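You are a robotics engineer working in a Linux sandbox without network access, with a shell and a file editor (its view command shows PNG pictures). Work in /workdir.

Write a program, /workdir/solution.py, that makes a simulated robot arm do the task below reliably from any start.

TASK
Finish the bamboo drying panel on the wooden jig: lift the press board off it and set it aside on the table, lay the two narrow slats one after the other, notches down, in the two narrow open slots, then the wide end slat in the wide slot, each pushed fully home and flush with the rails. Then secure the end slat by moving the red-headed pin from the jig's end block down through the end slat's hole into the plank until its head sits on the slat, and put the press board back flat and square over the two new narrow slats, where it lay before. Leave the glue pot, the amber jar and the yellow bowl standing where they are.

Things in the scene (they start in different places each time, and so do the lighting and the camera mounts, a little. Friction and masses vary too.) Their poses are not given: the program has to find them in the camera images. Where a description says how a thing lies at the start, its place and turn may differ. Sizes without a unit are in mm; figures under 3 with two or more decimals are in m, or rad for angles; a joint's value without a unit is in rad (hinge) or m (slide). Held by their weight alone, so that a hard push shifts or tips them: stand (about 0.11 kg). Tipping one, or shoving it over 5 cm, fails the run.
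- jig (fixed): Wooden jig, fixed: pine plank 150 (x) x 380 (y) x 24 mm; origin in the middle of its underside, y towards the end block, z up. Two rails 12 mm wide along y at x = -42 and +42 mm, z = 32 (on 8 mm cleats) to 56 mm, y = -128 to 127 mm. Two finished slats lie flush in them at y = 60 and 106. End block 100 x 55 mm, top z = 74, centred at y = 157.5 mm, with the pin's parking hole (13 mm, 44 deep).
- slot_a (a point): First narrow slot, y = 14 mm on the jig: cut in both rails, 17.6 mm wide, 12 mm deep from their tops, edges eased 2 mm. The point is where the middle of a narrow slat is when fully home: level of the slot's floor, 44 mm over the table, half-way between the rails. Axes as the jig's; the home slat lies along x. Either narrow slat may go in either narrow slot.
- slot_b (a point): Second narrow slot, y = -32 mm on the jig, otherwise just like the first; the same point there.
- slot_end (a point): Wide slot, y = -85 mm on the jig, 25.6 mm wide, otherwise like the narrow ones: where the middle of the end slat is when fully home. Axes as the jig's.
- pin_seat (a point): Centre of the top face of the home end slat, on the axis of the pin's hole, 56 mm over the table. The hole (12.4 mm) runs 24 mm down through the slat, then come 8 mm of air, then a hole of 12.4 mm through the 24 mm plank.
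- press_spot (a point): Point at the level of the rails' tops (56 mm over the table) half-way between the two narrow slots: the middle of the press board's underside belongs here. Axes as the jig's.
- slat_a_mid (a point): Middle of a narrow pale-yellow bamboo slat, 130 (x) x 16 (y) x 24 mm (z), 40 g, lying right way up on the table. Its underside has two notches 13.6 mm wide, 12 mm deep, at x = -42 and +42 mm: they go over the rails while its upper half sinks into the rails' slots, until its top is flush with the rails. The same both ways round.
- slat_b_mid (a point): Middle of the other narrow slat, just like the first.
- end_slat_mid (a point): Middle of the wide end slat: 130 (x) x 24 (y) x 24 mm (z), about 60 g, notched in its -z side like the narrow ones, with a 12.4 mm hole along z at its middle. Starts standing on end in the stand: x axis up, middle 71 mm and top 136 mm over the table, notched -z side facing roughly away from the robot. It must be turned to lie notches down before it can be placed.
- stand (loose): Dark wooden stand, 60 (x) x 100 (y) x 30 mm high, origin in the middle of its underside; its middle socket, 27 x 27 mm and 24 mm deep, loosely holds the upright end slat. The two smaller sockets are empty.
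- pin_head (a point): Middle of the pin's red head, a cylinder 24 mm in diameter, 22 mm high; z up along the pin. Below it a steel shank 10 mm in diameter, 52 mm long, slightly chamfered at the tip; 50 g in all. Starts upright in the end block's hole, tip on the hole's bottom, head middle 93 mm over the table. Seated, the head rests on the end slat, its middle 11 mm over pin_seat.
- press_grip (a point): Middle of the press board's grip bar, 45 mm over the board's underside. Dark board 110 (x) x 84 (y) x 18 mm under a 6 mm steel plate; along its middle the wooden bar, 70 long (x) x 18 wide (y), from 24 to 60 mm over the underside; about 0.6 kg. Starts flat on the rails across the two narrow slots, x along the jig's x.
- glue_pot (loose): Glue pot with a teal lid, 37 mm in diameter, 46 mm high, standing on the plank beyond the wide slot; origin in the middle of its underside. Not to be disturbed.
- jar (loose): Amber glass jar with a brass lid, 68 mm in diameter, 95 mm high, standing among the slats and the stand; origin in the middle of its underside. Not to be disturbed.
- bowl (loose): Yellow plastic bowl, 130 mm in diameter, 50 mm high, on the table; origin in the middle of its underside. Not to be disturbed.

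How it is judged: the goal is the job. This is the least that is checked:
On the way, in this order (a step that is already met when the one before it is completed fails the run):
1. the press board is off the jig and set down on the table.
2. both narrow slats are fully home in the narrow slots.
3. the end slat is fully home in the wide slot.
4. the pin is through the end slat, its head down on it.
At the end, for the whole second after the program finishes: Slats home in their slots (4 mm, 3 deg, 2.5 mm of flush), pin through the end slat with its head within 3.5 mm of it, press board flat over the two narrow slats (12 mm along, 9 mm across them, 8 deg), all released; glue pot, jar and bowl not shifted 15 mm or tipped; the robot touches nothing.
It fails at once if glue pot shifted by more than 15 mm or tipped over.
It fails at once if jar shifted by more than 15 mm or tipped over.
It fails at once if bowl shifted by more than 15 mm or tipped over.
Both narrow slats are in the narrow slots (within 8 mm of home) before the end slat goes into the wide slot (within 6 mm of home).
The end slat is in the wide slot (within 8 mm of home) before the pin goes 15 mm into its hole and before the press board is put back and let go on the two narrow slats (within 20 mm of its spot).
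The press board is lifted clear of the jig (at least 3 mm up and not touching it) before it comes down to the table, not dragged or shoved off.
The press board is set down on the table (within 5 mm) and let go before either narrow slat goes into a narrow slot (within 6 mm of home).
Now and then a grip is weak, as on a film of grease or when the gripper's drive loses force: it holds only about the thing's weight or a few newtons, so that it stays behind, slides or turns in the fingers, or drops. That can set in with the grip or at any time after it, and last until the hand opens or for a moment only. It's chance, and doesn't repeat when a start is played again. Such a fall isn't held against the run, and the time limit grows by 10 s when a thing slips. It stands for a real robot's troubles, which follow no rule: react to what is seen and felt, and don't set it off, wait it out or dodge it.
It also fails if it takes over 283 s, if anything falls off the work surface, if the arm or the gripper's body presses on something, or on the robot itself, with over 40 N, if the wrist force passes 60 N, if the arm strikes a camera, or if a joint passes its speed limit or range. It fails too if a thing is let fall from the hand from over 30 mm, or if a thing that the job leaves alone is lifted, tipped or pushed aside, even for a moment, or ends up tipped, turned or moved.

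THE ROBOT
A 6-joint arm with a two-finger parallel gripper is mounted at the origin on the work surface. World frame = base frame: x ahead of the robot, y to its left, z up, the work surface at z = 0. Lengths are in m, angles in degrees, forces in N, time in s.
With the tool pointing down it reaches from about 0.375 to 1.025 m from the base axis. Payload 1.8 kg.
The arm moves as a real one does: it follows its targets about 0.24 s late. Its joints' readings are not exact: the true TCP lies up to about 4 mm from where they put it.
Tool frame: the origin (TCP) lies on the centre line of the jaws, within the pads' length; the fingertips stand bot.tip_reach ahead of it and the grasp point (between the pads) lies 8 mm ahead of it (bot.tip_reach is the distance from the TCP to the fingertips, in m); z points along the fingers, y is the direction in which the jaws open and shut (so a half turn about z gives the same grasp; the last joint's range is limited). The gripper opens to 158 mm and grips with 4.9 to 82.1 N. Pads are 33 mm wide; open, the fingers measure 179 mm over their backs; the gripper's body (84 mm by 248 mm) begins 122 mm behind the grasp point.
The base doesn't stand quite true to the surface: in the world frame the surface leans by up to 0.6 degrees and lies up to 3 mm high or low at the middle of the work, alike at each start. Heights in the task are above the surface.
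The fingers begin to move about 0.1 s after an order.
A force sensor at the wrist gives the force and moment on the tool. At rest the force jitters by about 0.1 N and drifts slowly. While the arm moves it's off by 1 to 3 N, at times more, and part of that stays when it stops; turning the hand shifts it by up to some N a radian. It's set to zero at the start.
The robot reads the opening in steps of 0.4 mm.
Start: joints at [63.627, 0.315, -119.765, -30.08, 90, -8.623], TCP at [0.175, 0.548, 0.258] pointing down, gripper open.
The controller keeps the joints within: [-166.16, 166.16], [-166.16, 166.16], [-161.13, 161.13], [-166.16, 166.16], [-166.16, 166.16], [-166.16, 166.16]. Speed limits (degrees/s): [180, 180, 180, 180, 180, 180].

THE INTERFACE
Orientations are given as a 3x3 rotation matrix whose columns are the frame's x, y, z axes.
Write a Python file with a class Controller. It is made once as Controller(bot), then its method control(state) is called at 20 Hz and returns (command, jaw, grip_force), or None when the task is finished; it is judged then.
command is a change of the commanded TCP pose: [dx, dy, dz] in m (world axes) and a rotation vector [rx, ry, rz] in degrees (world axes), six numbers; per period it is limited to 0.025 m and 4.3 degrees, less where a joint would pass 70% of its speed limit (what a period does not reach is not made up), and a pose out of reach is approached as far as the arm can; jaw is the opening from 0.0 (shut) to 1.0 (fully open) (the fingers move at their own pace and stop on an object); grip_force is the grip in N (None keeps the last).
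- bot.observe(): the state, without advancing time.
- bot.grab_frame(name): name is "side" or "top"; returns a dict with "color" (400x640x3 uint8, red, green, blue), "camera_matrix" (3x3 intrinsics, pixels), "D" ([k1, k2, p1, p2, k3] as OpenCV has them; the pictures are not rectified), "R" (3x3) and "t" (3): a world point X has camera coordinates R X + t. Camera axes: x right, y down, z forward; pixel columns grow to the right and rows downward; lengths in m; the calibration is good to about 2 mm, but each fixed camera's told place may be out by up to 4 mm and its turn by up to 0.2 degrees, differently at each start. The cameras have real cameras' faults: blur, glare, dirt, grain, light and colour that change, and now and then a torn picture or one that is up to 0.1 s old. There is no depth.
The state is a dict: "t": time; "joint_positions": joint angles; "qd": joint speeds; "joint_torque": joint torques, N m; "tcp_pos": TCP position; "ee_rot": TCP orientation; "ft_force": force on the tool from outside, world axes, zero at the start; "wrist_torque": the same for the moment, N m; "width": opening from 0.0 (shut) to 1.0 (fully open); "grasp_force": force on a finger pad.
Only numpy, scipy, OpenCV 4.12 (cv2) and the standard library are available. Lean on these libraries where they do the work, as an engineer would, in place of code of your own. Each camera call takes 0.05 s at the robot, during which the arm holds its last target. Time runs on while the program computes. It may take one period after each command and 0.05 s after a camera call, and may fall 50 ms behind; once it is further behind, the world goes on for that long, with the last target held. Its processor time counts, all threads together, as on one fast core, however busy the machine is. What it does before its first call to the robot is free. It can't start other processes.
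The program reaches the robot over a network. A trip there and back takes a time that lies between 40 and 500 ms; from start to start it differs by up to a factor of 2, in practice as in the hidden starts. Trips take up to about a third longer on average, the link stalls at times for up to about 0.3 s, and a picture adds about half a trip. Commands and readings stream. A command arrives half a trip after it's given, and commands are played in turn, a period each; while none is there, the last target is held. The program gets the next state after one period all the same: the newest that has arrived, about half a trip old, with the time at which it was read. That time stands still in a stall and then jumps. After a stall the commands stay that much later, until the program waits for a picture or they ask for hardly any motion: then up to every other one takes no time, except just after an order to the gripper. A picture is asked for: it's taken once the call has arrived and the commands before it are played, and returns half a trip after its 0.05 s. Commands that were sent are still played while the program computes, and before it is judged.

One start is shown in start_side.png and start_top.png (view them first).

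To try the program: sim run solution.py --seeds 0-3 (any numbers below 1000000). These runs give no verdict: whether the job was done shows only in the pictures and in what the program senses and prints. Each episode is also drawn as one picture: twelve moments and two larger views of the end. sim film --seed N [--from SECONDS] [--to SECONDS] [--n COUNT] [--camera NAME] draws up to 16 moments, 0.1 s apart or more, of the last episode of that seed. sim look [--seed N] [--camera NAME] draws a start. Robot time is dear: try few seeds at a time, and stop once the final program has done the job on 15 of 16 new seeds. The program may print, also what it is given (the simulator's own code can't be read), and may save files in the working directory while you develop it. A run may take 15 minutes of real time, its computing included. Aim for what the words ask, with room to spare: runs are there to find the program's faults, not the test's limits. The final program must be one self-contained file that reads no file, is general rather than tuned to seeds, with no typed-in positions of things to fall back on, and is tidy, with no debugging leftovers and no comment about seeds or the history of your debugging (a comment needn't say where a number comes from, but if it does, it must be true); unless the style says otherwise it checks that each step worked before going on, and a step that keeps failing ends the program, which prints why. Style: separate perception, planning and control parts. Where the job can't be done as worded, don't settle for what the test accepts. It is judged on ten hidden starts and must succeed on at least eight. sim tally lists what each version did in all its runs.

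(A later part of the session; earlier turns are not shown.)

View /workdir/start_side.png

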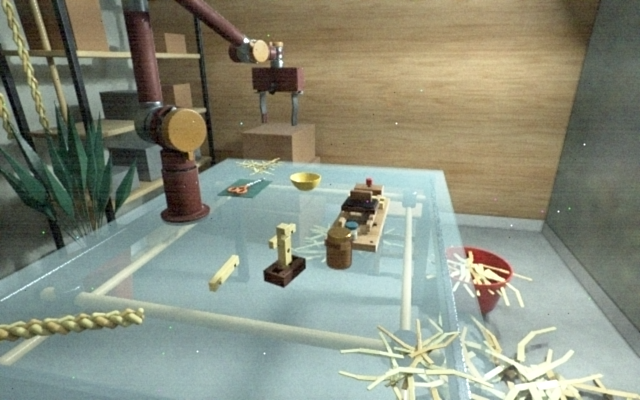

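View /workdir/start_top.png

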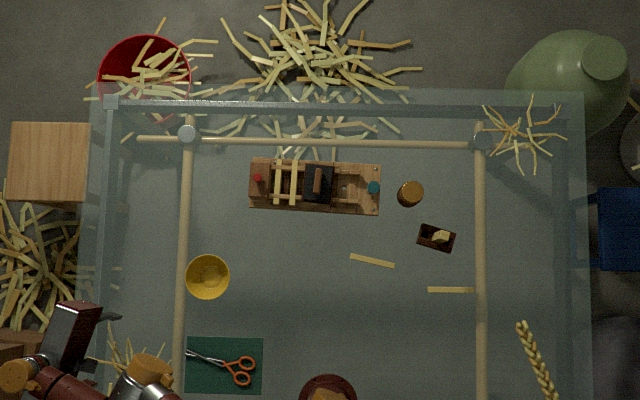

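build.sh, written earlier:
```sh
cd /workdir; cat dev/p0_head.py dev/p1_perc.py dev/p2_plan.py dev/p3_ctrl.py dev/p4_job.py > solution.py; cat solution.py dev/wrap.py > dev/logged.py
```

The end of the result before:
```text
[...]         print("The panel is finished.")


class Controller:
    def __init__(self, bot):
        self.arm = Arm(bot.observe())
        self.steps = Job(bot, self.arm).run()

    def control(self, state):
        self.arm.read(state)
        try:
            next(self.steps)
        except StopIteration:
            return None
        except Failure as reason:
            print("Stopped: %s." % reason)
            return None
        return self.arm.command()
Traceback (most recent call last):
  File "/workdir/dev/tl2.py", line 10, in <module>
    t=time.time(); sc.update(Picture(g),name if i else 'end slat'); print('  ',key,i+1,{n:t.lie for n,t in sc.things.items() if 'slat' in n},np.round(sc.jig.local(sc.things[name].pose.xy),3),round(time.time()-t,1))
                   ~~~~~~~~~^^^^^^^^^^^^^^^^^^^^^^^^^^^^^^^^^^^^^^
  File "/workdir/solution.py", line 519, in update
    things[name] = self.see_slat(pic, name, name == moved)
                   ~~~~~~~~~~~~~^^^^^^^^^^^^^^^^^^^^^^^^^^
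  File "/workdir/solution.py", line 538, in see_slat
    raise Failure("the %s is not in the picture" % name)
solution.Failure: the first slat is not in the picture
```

```bash
cd /workdir && sh dev/build.sh; wc solution.py; cat dev/p0_head.py dev/p4_job.py
```

```bash
cd /workdir && cat dev/p2_plan.py dev/p3_ctrl.py
```

```bash
cd /workdir && cat dev/p1_perc.py; sim tally
```

```text
 1282  7620 63570 solution.py
"""Finish the bamboo drying panel.

Parts of the program:
  geometry    sizes from the task sheet, small helpers
  perception  finds the things in the top camera's pictures
  planning    arm kinematics, free places on the table, grasp poses
  control     streamed, force-guarded motions of the arm and the gripper
  job         the steps of the task, each with its check and its retries

Lengths are in m, forces in N, angles in rad unless a name says degrees.
"""
import copy
import itertools
from collections import deque, namedtuple

import cv2
import numpy as np
from scipy.optimize import minimize
from scipy.spatial.transform import Rotation

# =============================================================================
# Geometry
# =============================================================================
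MM = 0.001
UP = np.array([0.0, 0.0, 1.0])

PLANK = (0.150, 0.380, 0.024)
RAIL_X, RAIL_WIDTH, RAIL_TOP = 0.042, 0.012, 0.056
FINISHED_Y = (0.060, 0.106)
NARROW_SLOTS_Y, WIDE_SLOT_Y, SLOT_DEPTH = (0.014, -0.032), -0.085, 0.012
BLOCK, BLOCK_Y = (0.100, 0.055, 0.074), 0.1575
SLAT_LENGTH, SLAT_HEIGHT, NARROW, WIDE, NOTCH = 0.130, 0.024, 0.016, 0.024, 0.0136
STAND, END_SLAT_TOP = (0.060, 0.100, 0.030), 0.136
PIN_DIAMETER, PIN_HEAD, PIN_SHANK, PIN_PARKED_Z = 0.024, 0.022, 0.052, 0.093
BOARD, BAR, PRESS_Y = (0.110, 0.084, 0.024), (0.070, 0.018, 0.060), -0.009
JAR, BOWL, POT = (0.068, 0.095), (0.130, 0.050), (0.037, 0.070)   # diameter, top


class Failure(Exception):
    """The job can't go on."""


class OutOfReach(Failure):
    """A path leaves the arm's range."""


class Setback(Exception):
    """A step went wrong, but may be tried again after a new look."""


class Pose(namedtuple("Pose", "x y yaw")):
    """Place and turn of a thing on the table."""

    @property
    def xy(self):
        return np.array([self.x, self.y])

    @property
    def ex(self):
        return np.array([np.cos(self.yaw), np.sin(self.yaw), 0.0])

    @property
    def ey(self):
        return np.array([-np.sin(self.yaw), np.cos(self.yaw), 0.0])

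    def point(self, x=0.0, y=0.0, z=0.0):
        x, y, z = (np.asarray(v, float)[..., None] for v in (x, y, z))
        return np.array([self.x, self.y, 0.0]) + x * self.ex + y * self.ey + z * UP

    def moved(self, x=0.0, y=0.0, turn=0.0):
        return Pose(*self.point(x, y)[:2], self.yaw + turn)

    def local(self, xy):
        d = np.asarray(xy)[..., :2] - self.xy
        return d @ self.ex[:2], d @ self.ey[:2]


# pose: in the camera's frame; size: of a box around it, from the table up; lie: how or where it rests
Thing = namedtuple("Thing", "pose size lie", defaults=["upright"])


def wrap(angle, period=2 * np.pi):
    return (angle + period / 2) % period - period / 2


# =============================================================================
# The job
# =============================================================================
TRIES = 4
PARK = np.array([0.26, 0.45])              # the arm hides nothing from the top camera here
TABLE_SLOPE = np.array([0.0005, 0.0069])   # the surface's lean in the base frame, measured by touch
SLAT_TIPS, PRESS_TIPS, PIN_TIPS = 0.008, 0.034, 0.005   # fingertips over the underside of what they hold
LIGHT_GRIP, FIRM_GRIP, PRESS_GRIP = 18.0, 24.0, 36.0
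PUSH = 8.0
STANDING_GRASP_Z = 0.074


class Job:
    def __init__(self, bot, arm):
        self.bot, self.arm, self.tip = bot, arm, bot.tip_reach
        self.scene = self.things = None
        self.shift = np.zeros(2)   # where the arm finds things, less where the camera sees them
        self.table = 0.0           # height of the surface's plane at the base, as the arm reads it

    # ---- between the camera's frame and the arm's
    def felt(self, pose):
        return Pose(*(pose.xy + self.shift), pose.yaw)

    def seen(self, pose):
        return Pose(*(pose.xy - self.shift), pose.yaw)

    def on_jig(self, y):
        return self.felt(self.scene.jig).moved(0, y)

    def level(self, xy):
        """Height of the TCP when the upright hand's fingertips are on the table at xy."""
        return self.table + TABLE_SLOPE @ xy[:2] + self.tip

    def floor(self, without=None):
        things = [thing._replace(pose=self.felt(thing.pose)) for thing in self.scene.all_but(without)]
        return Floor(things, self.scene.clutter)

    # ---- looking and moving about
    def picture(self, frames=3):
        return Picture([self.bot.grab_frame("top") for _ in range(frames)])

    def look(self, moved):
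        arm = self.arm
        yield from self.travel(PARK, jaw_yaw(Pose(*PARK, arm.yaw), arm.yaw), over=0.16)
        self.scene.update(self.picture(), moved)

    def lift(self, z, speed=0.3):
        """Rises straight up. A thing held with too little force is put back where it was taken."""
        arm = self.arm
        yield from arm.move_z(z, speed)
        yield from arm.settle(0.015)
        if arm.held is not None and arm.grip_is_weak():
            yield from arm.move(arm.grasped_at, speed=0.06)
            yield from arm.settle()
            yield from arm.release()
            raise Setback("the grip lost its force")

    def travel(self, xy, yaw, tilt=0.0, carrying=None, hang=0.0, radius=0.0, over=0.0):
        """Rises until all that hangs under the fingertips clears the way, and swings over to xy."""
        arm, floor = self.arm, self.floor(carrying)
        radius = max(radius, max(arm.jaw, arm.width) / 2 + 0.04)
        top = max(floor.tallest_on_way(arm.pos, xy, radius) + hang,
                  floor.tallest_on_way(arm.pos, xy, 0.15) - 0.11, over)
        z = self.level(xy) + top + 0.022
        if arm.pos[2] < z - 0.002:
            yield from self.lift(z)
        try:
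            yield from arm.move([*xy, z], yaw, tilt)
        except OutOfReach:   # go with the hand upright, and lean it on arrival
            yield from arm.move(arm.pos, tilt=0.0)
            yield from arm.move([*xy, z], yaw)
            yield from arm.move([*xy, z], tilt=tilt)
        yield from arm.settle(0.006)
        yield from arm.await_jaw()

    def reach_over(self, pose, opening, near, **how):
        """Brings the empty hand over a thing, jaws across it."""
        arm = self.arm
        clear = self.level(arm.pos) + self.floor().tallest_on_way(arm.pos, arm.pos, opening / 2 + 0.03) + 0.008
        if arm.pos[2] < clear:
            yield from self.lift(clear + 0.014)
        arm.order_jaw(opening)
        yield from self.travel(pose.xy, jaw_yaw(pose, near), **how)

    def sink(self, height):
        """Brings the fingertips to a height over the table, with nothing in the way, and rests."""
        yield from self.arm.move_z(self.level(self.arm.pos) + height, speed=0.2)
        yield from self.arm.settle()

    def feel(self, lowest, force, **how):
        """Arm.feel_down in terms of the fingertips' height over the table."""
        level = self.level(self.arm.pos)
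        z = yield from self.arm.feel_down(level + lowest, force, **how)
        return None if z is None else z - level

    # ---- finding the jig by touch
    def gauge(self, axis, size):
        """Centres the jaws on a fixed part between them, and adds what that took to the camera's error."""
        arm, start = self.arm, self.arm.pos.copy()
        for speed in (0.04, 0.02, 0.02, 0.02):
            zero = arm.force(4)
            yield from arm.squeeze(size, 5.0, speed)
            if arm.width < size - 0.002:
                raise Failure("the fingers missed the jig while gauging it")
            side = np.sign((arm.force(3) - zero) @ axis)
            error = (arm.at - arm.pos) @ axis + side * max(0.0, arm.width - size - 0.0008) / 2
            centred = abs(error) < 0.0015
            arm.order_jaw(size + (0.012 if centred else 0.005))
            yield from arm.move(arm.pos + axis * error)
            yield from arm.await_jaw()
            if centred:
                self.shift += (arm.pos - start)[:2]
                return
            yield from arm.settle()
        raise Failure("gauging the jig gave no steady result")

    def gauge_along(self):
        """Straddles the end block: the slat beside it gives the table's level, its sides the jig's y."""
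        opening = BLOCK[1] + 0.038
        for _ in range(2):
            block = self.on_jig(BLOCK_Y)
            yield from self.reach_over(block, opening, 0.0)
            yield from self.sink(RAIL_TOP + 0.009)
            height = yield from self.feel(RAIL_TOP - 0.010, 2.5)
            if height is not None:
                self.table += height - RAIL_TOP
            yield from self.sink(RAIL_TOP + 0.007)
            yield from self.gauge(block.ey, BLOCK[1])
            if height is not None:
                return
        raise Failure("the fingers did not find the top of the finished slat")

    def gauge_across(self):
        """Straddles the rails between the slots: their outer sides give the jig's x."""
        rails, size = self.on_jig((NARROW_SLOTS_Y[1] + WIDE_SLOT_Y) / 2 + 0.012), 2 * RAIL_X + RAIL_WIDTH
        yield from self.reach_over(rails.moved(turn=np.pi / 2), size + 0.04, self.arm.yaw)
        yield from self.sink(RAIL_TOP - 0.014)
        yield from self.gauge(rails.ex, size)

    # ---- the press board
    def move_press(self, goal, base, lie):
        arm, thing = self.arm, self.things["press"]
        plate = thing.size[2] - BAR[2] + BOARD[2]
        yield from self.reach_over(self.felt(thing.pose), BAR[1] + 0.02, goal.yaw)
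        if thing.lie == "jig":
            yield from self.sink(plate + 0.025)
            plate = (yield from self.feel(BOARD[2] - 0.004, 2.5)) or BOARD[2]
        yield from self.sink(plate + PRESS_TIPS - BOARD[2])
        yield from arm.grasp(BAR[1], PRESS_GRIP)
        yield from self.travel(goal.xy, jaw_yaw(goal, arm.yaw), carrying="press", hang=PRESS_TIPS, radius=0.085)
        yield from self.sink(base + PRESS_TIPS + (0.025 if thing.lie == "jig" else 0.009))
        loaded = arm.force(4)
        yield from self.feel(base + PRESS_TIPS, 3.0)
        yield from arm.wait(0.2)
        yield from arm.release(0.014)
        yield from arm.wait(0.15)
        self.things["press"] = Thing(self.seen(goal), (*BOARD[:2], base + BAR[2]), lie)
        if arm.force(3)[2] - loaded[2] < 2.0:
            raise Setback("the hand did not carry the press board's weight")

    def remove_press(self):
        press = self.felt(self.things["press"].pose)
        if self.things["press"].lie != "table":
            place = free_place(self.floor("press"), press.xy, np.hypot(*BOARD[:2]) / 2, "press board")
            yield from self.move_press(Pose(*place, press.yaw), 0.0, "table")

    def press_is_back(self):
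        press, spot = self.things["press"], self.scene.jig.moved(0, PRESS_Y)
        x, y = spot.local(press.pose.xy)
        return (press.lie == "rails" and abs(x) < 0.007 and abs(y) < 0.005
                and abs(wrap(press.pose.yaw - spot.yaw, np.pi)) < np.radians(4))

    def return_press(self):
        if not self.press_is_back():
            yield from self.move_press(self.on_jig(PRESS_Y), RAIL_TOP, "rails")
            yield from self.look("pin")
            if not self.press_is_back():
                raise Setback("the press board does not lie square over the narrow slats")

    # ---- getting a slat to lie on the table, notches down
    def quarter_turn(self, name, plan, size, grasp_z, spare):
        """Takes a slat with a leaning hand, swings the hand through a right angle and lays the slat down.
        The grasp is so far back that the pads then end up spare over the slat's new underside."""
        arm, (take, tilt, lay, laid_tilt) = self.arm, plan
        thing = self.things[name]
        depth = WIDE if thing.lie == "standing" else thing.size[1]
        laid_z = corner_depth(laid_tilt, self.tip) + spare
        grasp = take.point(-np.sign(tilt) * (laid_z - depth / 2), 0, self.level(take.xy) - self.tip + grasp_z)
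        grasp = tcp_for(grasp, take.yaw, tilt)
        arm.order_jaw(size + 0.024)
        yield from self.travel(grasp[:2], take.yaw, tilt, over=0.13)
        yield from arm.move_z(grasp[2], speed=0.2)
        yield from arm.settle()
        yield from arm.grasp(size, FIRM_GRIP)
        yield from self.lift(grasp[2] + 0.022, speed=0.06)
        if thing.lie == "standing":   # so high that a slat sliding in the fingers can't drag the stand
            yield from self.lift(grasp[2] + 0.11, speed=0.2)
        down = tcp_for(lay.point(z=self.level(lay.xy) - self.tip + laid_z), lay.yaw, laid_tilt)
        yield from self.travel(down[:2], lay.yaw, laid_tilt, carrying=name, hang=0.075, radius=0.1, over=0.1)
        yield from arm.move_z(down[2] + 0.009, speed=0.2)
        yield from arm.settle()
        yield from arm.feel_down(down[2] - spare - 0.004, 2.0)
        yield from arm.wait(0.2)
        yield from arm.release(0.02)
        pose = lay if thing.lie == "standing" else lay.moved(turn=np.pi / 2)
        self.things[name] = Thing(self.seen(pose), (SLAT_LENGTH, SLAT_HEIGHT, SLAT_HEIGHT))
        yield from arm.move_z(arm.pos[2] + 0.12)

    def take_slat(self, name):
        """Grasps a slat that lies flat on the table, across its middle."""
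        slat, (_, width, top), _ = self.things[name]
        yield from self.reach_over(self.felt(slat), width + 0.016, self.scene.jig.yaw)
        yield from self.sink(SLAT_TIPS if top > NARROW else SLAT_TIPS / 2)
        yield from self.arm.grasp(width, LIGHT_GRIP)

    def take_stray(self, name):
        """Grasps a slat that may be tilted or rolled, feeling the way down beside it."""
        slat, width, floor = self.felt(self.things[name].pose), Scene.WIDTHS[name], self.floor(name)
        diagonal = np.hypot(width, SLAT_HEIGHT)
        yield from self.reach_over(slat, diagonal + 0.010, self.scene.jig.yaw)
        yield from self.sink(floor.tallest(rectangle(slat, SLAT_LENGTH, width)) + SLAT_HEIGHT + 0.002)
        lowest = max(0.003, floor.tallest(rectangle(slat, PAD_WIDTH, width)) - SLOT_DEPTH)
        yield from self.feel(lowest, 2.0, speed=0.006)
        yield from self.arm.grasp(width, FIRM_GRIP, excess=diagonal - width + 0.003)

    def move_slat(self, name, goal, hang):
        """Carries a slat in the fingers to a place on the table, as it lay."""
        arm, thing = self.arm, self.things[name]
        yaw = arm.yaw + goal.yaw - thing.pose.yaw
        yield from self.travel(goal.xy, yaw, carrying=name, hang=hang, radius=0.08)
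        yield from self.sink(hang + 0.003)
        yield from self.feel(0.003, 3.0, speed=SLIDE_SPEED)
        yield from arm.release(0.012)
        self.things[name] = thing._replace(pose=self.seen(goal))

    def clear_stray(self, name):
        slat = self.felt(self.things[name].pose)
        place = free_place(self.floor(name), slat.xy, SLAT_LENGTH / 2, name)
        yield from self.take_stray(name)
        turn = jaw_yaw(Pose(*place, self.arm.yaw), self.arm.yaw) - self.arm.yaw
        yield from self.move_slat(name, Pose(*place, slat.yaw + turn), 0.03)

    def roll_slat(self, name):
        """Takes a slat by its ends and rolls it onto its +y side, moving it into the open first if need be."""
        slat, floor = self.felt(self.things[name].pose), self.floor(name)
        grasp_z, opening = corner_depth(np.pi / 4, self.tip) + 0.003, SLAT_LENGTH + 0.024
        plan = plan_quarter_turn(floor, slat.moved(turn=np.pi / 2), grasp_z, opening, (45,))
        if plan is None:
            hand = jaw_yaw(slat, self.scene.jig.yaw)
            goal, plan = plan_roll_elsewhere(floor, slat, hand, grasp_z, opening)
            yield from self.take_slat(name)
            yield from self.move_slat(name, goal, SLAT_TIPS)
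            yield from self.arm.move_z(self.arm.pos[2] + 0.12)
        yield from self.quarter_turn(name, plan, SLAT_LENGTH, grasp_z, 0.0)

    def right_slat(self, name):
        for _ in range(TRIES):
            thing, floor = self.things[name], self.floor(name)
            slat = self.felt(thing.pose)
            propped = thing.lie != "standing" and floor.tallest(rectangle(slat, SLAT_LENGTH - 0.006, 0.008)) > 0
            if thing.lie == "stray" or propped:
                yield from self.clear_stray(name)
            elif thing.lie == "upright":
                return
            elif thing.lie == "standing":
                plan = plan_quarter_turn(floor, slat, STANDING_GRASP_Z, WIDE + 0.024, (40, 35, 30, 25, 20, 15))
                if plan is None:
                    raise Failure("there is no room to turn the end slat over")
                yield from self.quarter_turn(name, plan, WIDE, STANDING_GRASP_Z, 0.007)
            else:
                yield from self.roll_slat(name)
            yield from self.look(name)
        raise Failure("the %s will not lie notches down" % name)

    # ---- fitting the slats and the pin
    def stands_proud(self, top, size):
        """Lets go of a thing and shuts the fingers just over where its top belongs.
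        If they meet nothing there, they push it home and check its height."""
        arm = self.arm
        yield from arm.wait(0.2)
        yield from arm.release()
        yield from self.sink(top + 0.004)
        arm.order_jaw(size + 0.002)
        yield from arm.squeeze(0.0, 6.0, speed=0.08)
        if arm.width > 0.004:
            return True
        height = yield from self.feel(top - 0.005, PUSH)
        yield from arm.move_z(self.level(arm.pos) + top + 0.008)
        if height is None or height > top + 0.0015:
            raise Setback("what was fitted is not at the height it should be")
        return False

    def fit_slat(self, name, slot_y):
        arm, slot, width = self.arm, self.on_jig(slot_y), Scene.WIDTHS[name]
        yield from self.right_slat(name)
        yield from self.take_slat(name)
        yield from self.travel(slot.xy, jaw_yaw(slot, arm.yaw), carrying=name, hang=SLAT_TIPS, radius=0.08)
        home = RAIL_TOP - SLAT_HEIGHT + SLAT_TIPS
        yield from self.sink(home + SLAT_HEIGHT + 0.003)
        zero, x, y = arm.force(4), 0.0, 0.0
        along, across = line_search(0.0014, 4), line_search(0.003, 2)
        for _ in range(TRIES):
            while True:
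                height = yield from self.feel(home - 0.003, PUSH, zero=zero, speed=SLIDE_SPEED)
                if height is None or height < home + 0.005:
                    break
                on_rails = height > home + 1.6 * SLOT_DEPTH
                if not (across if on_rails else along):
                    raise Setback("the %s does not go into its slot" % name)
                x, y = (x, across.pop(0)) if on_rails else (along.pop(0), y)
                yield from arm.hop(slot.moved(x, y).xy, self.level(slot.xy) + height)
            if not (yield from self.stands_proud(RAIL_TOP, width)):
                self.things[name] = Thing(self.seen(slot), (SLAT_LENGTH, width, RAIL_TOP), "home")
                return
            print("The %s stands proud: taking hold of it again." % name)
            yield from arm.release()
            yield from self.sink(home + SLOT_DEPTH)
            yield from arm.grasp(width, LIGHT_GRIP)
            yield from arm.hop(arm.pos[:2], arm.pos[2])
        raise Setback("the %s does not stay in the fingers while it is pushed home" % name)

    def fit_pin(self):
        arm, seat, pin = self.arm, self.on_jig(WIDE_SLOT_Y), self.things["pin"]
        home, hang = RAIL_TOP + PIN_TIPS, PIN_SHANK + PIN_TIPS
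        place = self.felt(pin.pose)
        yield from self.reach_over(place.moved(turn=np.pi / 2), PIN_DIAMETER + 0.016, arm.yaw, over=0.1)
        if pin.lie == "parked":
            yield from self.sink(PIN_PARKED_Z - PIN_HEAD / 2 + PIN_TIPS)
            yield from arm.grasp(PIN_DIAMETER, LIGHT_GRIP)
            yield from arm.move_z(self.level(place.xy) + BLOCK[2] + hang + 0.01, speed=0.08)
            yield from self.travel(seat.xy, arm.yaw, carrying="pin", hang=hang)
            yield from self.sink(home + PIN_SHANK + 0.004)
            yield from self.lower_pin(seat, home)
        for _ in range(TRIES):
            if not (yield from self.stands_proud(RAIL_TOP + PIN_HEAD, PIN_DIAMETER)):
                self.things["pin"] = Thing(self.seen(seat), (PIN_DIAMETER, PIN_DIAMETER, RAIL_TOP + PIN_HEAD), "home")
                return
            print("The pin stands proud: taking hold of it again.")
            yield from arm.release(PIN_DIAMETER)
            yield from self.sink(home + SLAT_HEIGHT - 0.004)
            yield from arm.grasp(PIN_DIAMETER, LIGHT_GRIP)
            yield from self.lower_pin(seat, home)
        raise Setback("the pin does not go down")

    def lower_pin(self, seat, home):
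        arm = self.arm
        zero = arm.force(4)
        for offset in hole_search():
            height = yield from self.feel(home - 0.003, 6.0, zero=zero, speed=SLIDE_SPEED)
            if height is None or height < home + 0.018:
                return
            yield from arm.hop(seat.moved(*offset).xy, self.level(seat.xy) + height)
        raise Failure("the pin does not find its hole")

    # ---- the whole job
    def attempt(self, name, step, *args):
        """Runs a step; after a setback lets go safely, looks where the thing is and tries again."""
        arm = self.arm
        for _ in range(TRIES):
            try:
                yield from step(*args)
                return
            except Setback as setback:
                reason = setback
            print("Setback with the %s at %.0f s: %s." % (name, arm.state["t"], reason))
            arm.held = None
            yield from arm.wait(0.5)
            if arm.width > arm.jaw + 0.003:   # something is still between the fingers
                yield from arm.settle()
                yield from self.feel(0.0, 3.0, speed=SLIDE_SPEED)
            yield from arm.release()
            yield from self.look(name)
        raise Failure("the %s failed %d times, last because %s" % (name, TRIES, reason))

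    def run(self):
        yield from self.arm.start()
        self.scene = Scene(self.picture(5))
        self.things = self.scene.things
        yield from self.gauge_along()
        yield from self.attempt("press", self.remove_press)
        yield from self.gauge_across()
        # The upright end slat goes first: it is tall enough to meet the hand's body beside the others.
        yield from self.attempt("end slat", self.right_slat, "end slat")
        for name, slot_y in zip(Scene.WIDTHS, (*NARROW_SLOTS_Y, WIDE_SLOT_Y)):
            yield from self.attempt(name, self.fit_slat, name, slot_y)
        yield from self.attempt("pin", self.fit_pin)
        yield from self.attempt("press", self.return_press)
        print("The panel is finished.")


class Controller:
    def __init__(self, bot):
        self.arm = Arm(bot.observe())
        self.steps = Job(bot, self.arm).run()

    def control(self, state):
        self.arm.read(state)
        try:
            next(self.steps)
        except StopIteration:
            return None
        except Failure as reason:
            print("Stopped: %s." % reason)
            return None
        return self.arm.command()
```

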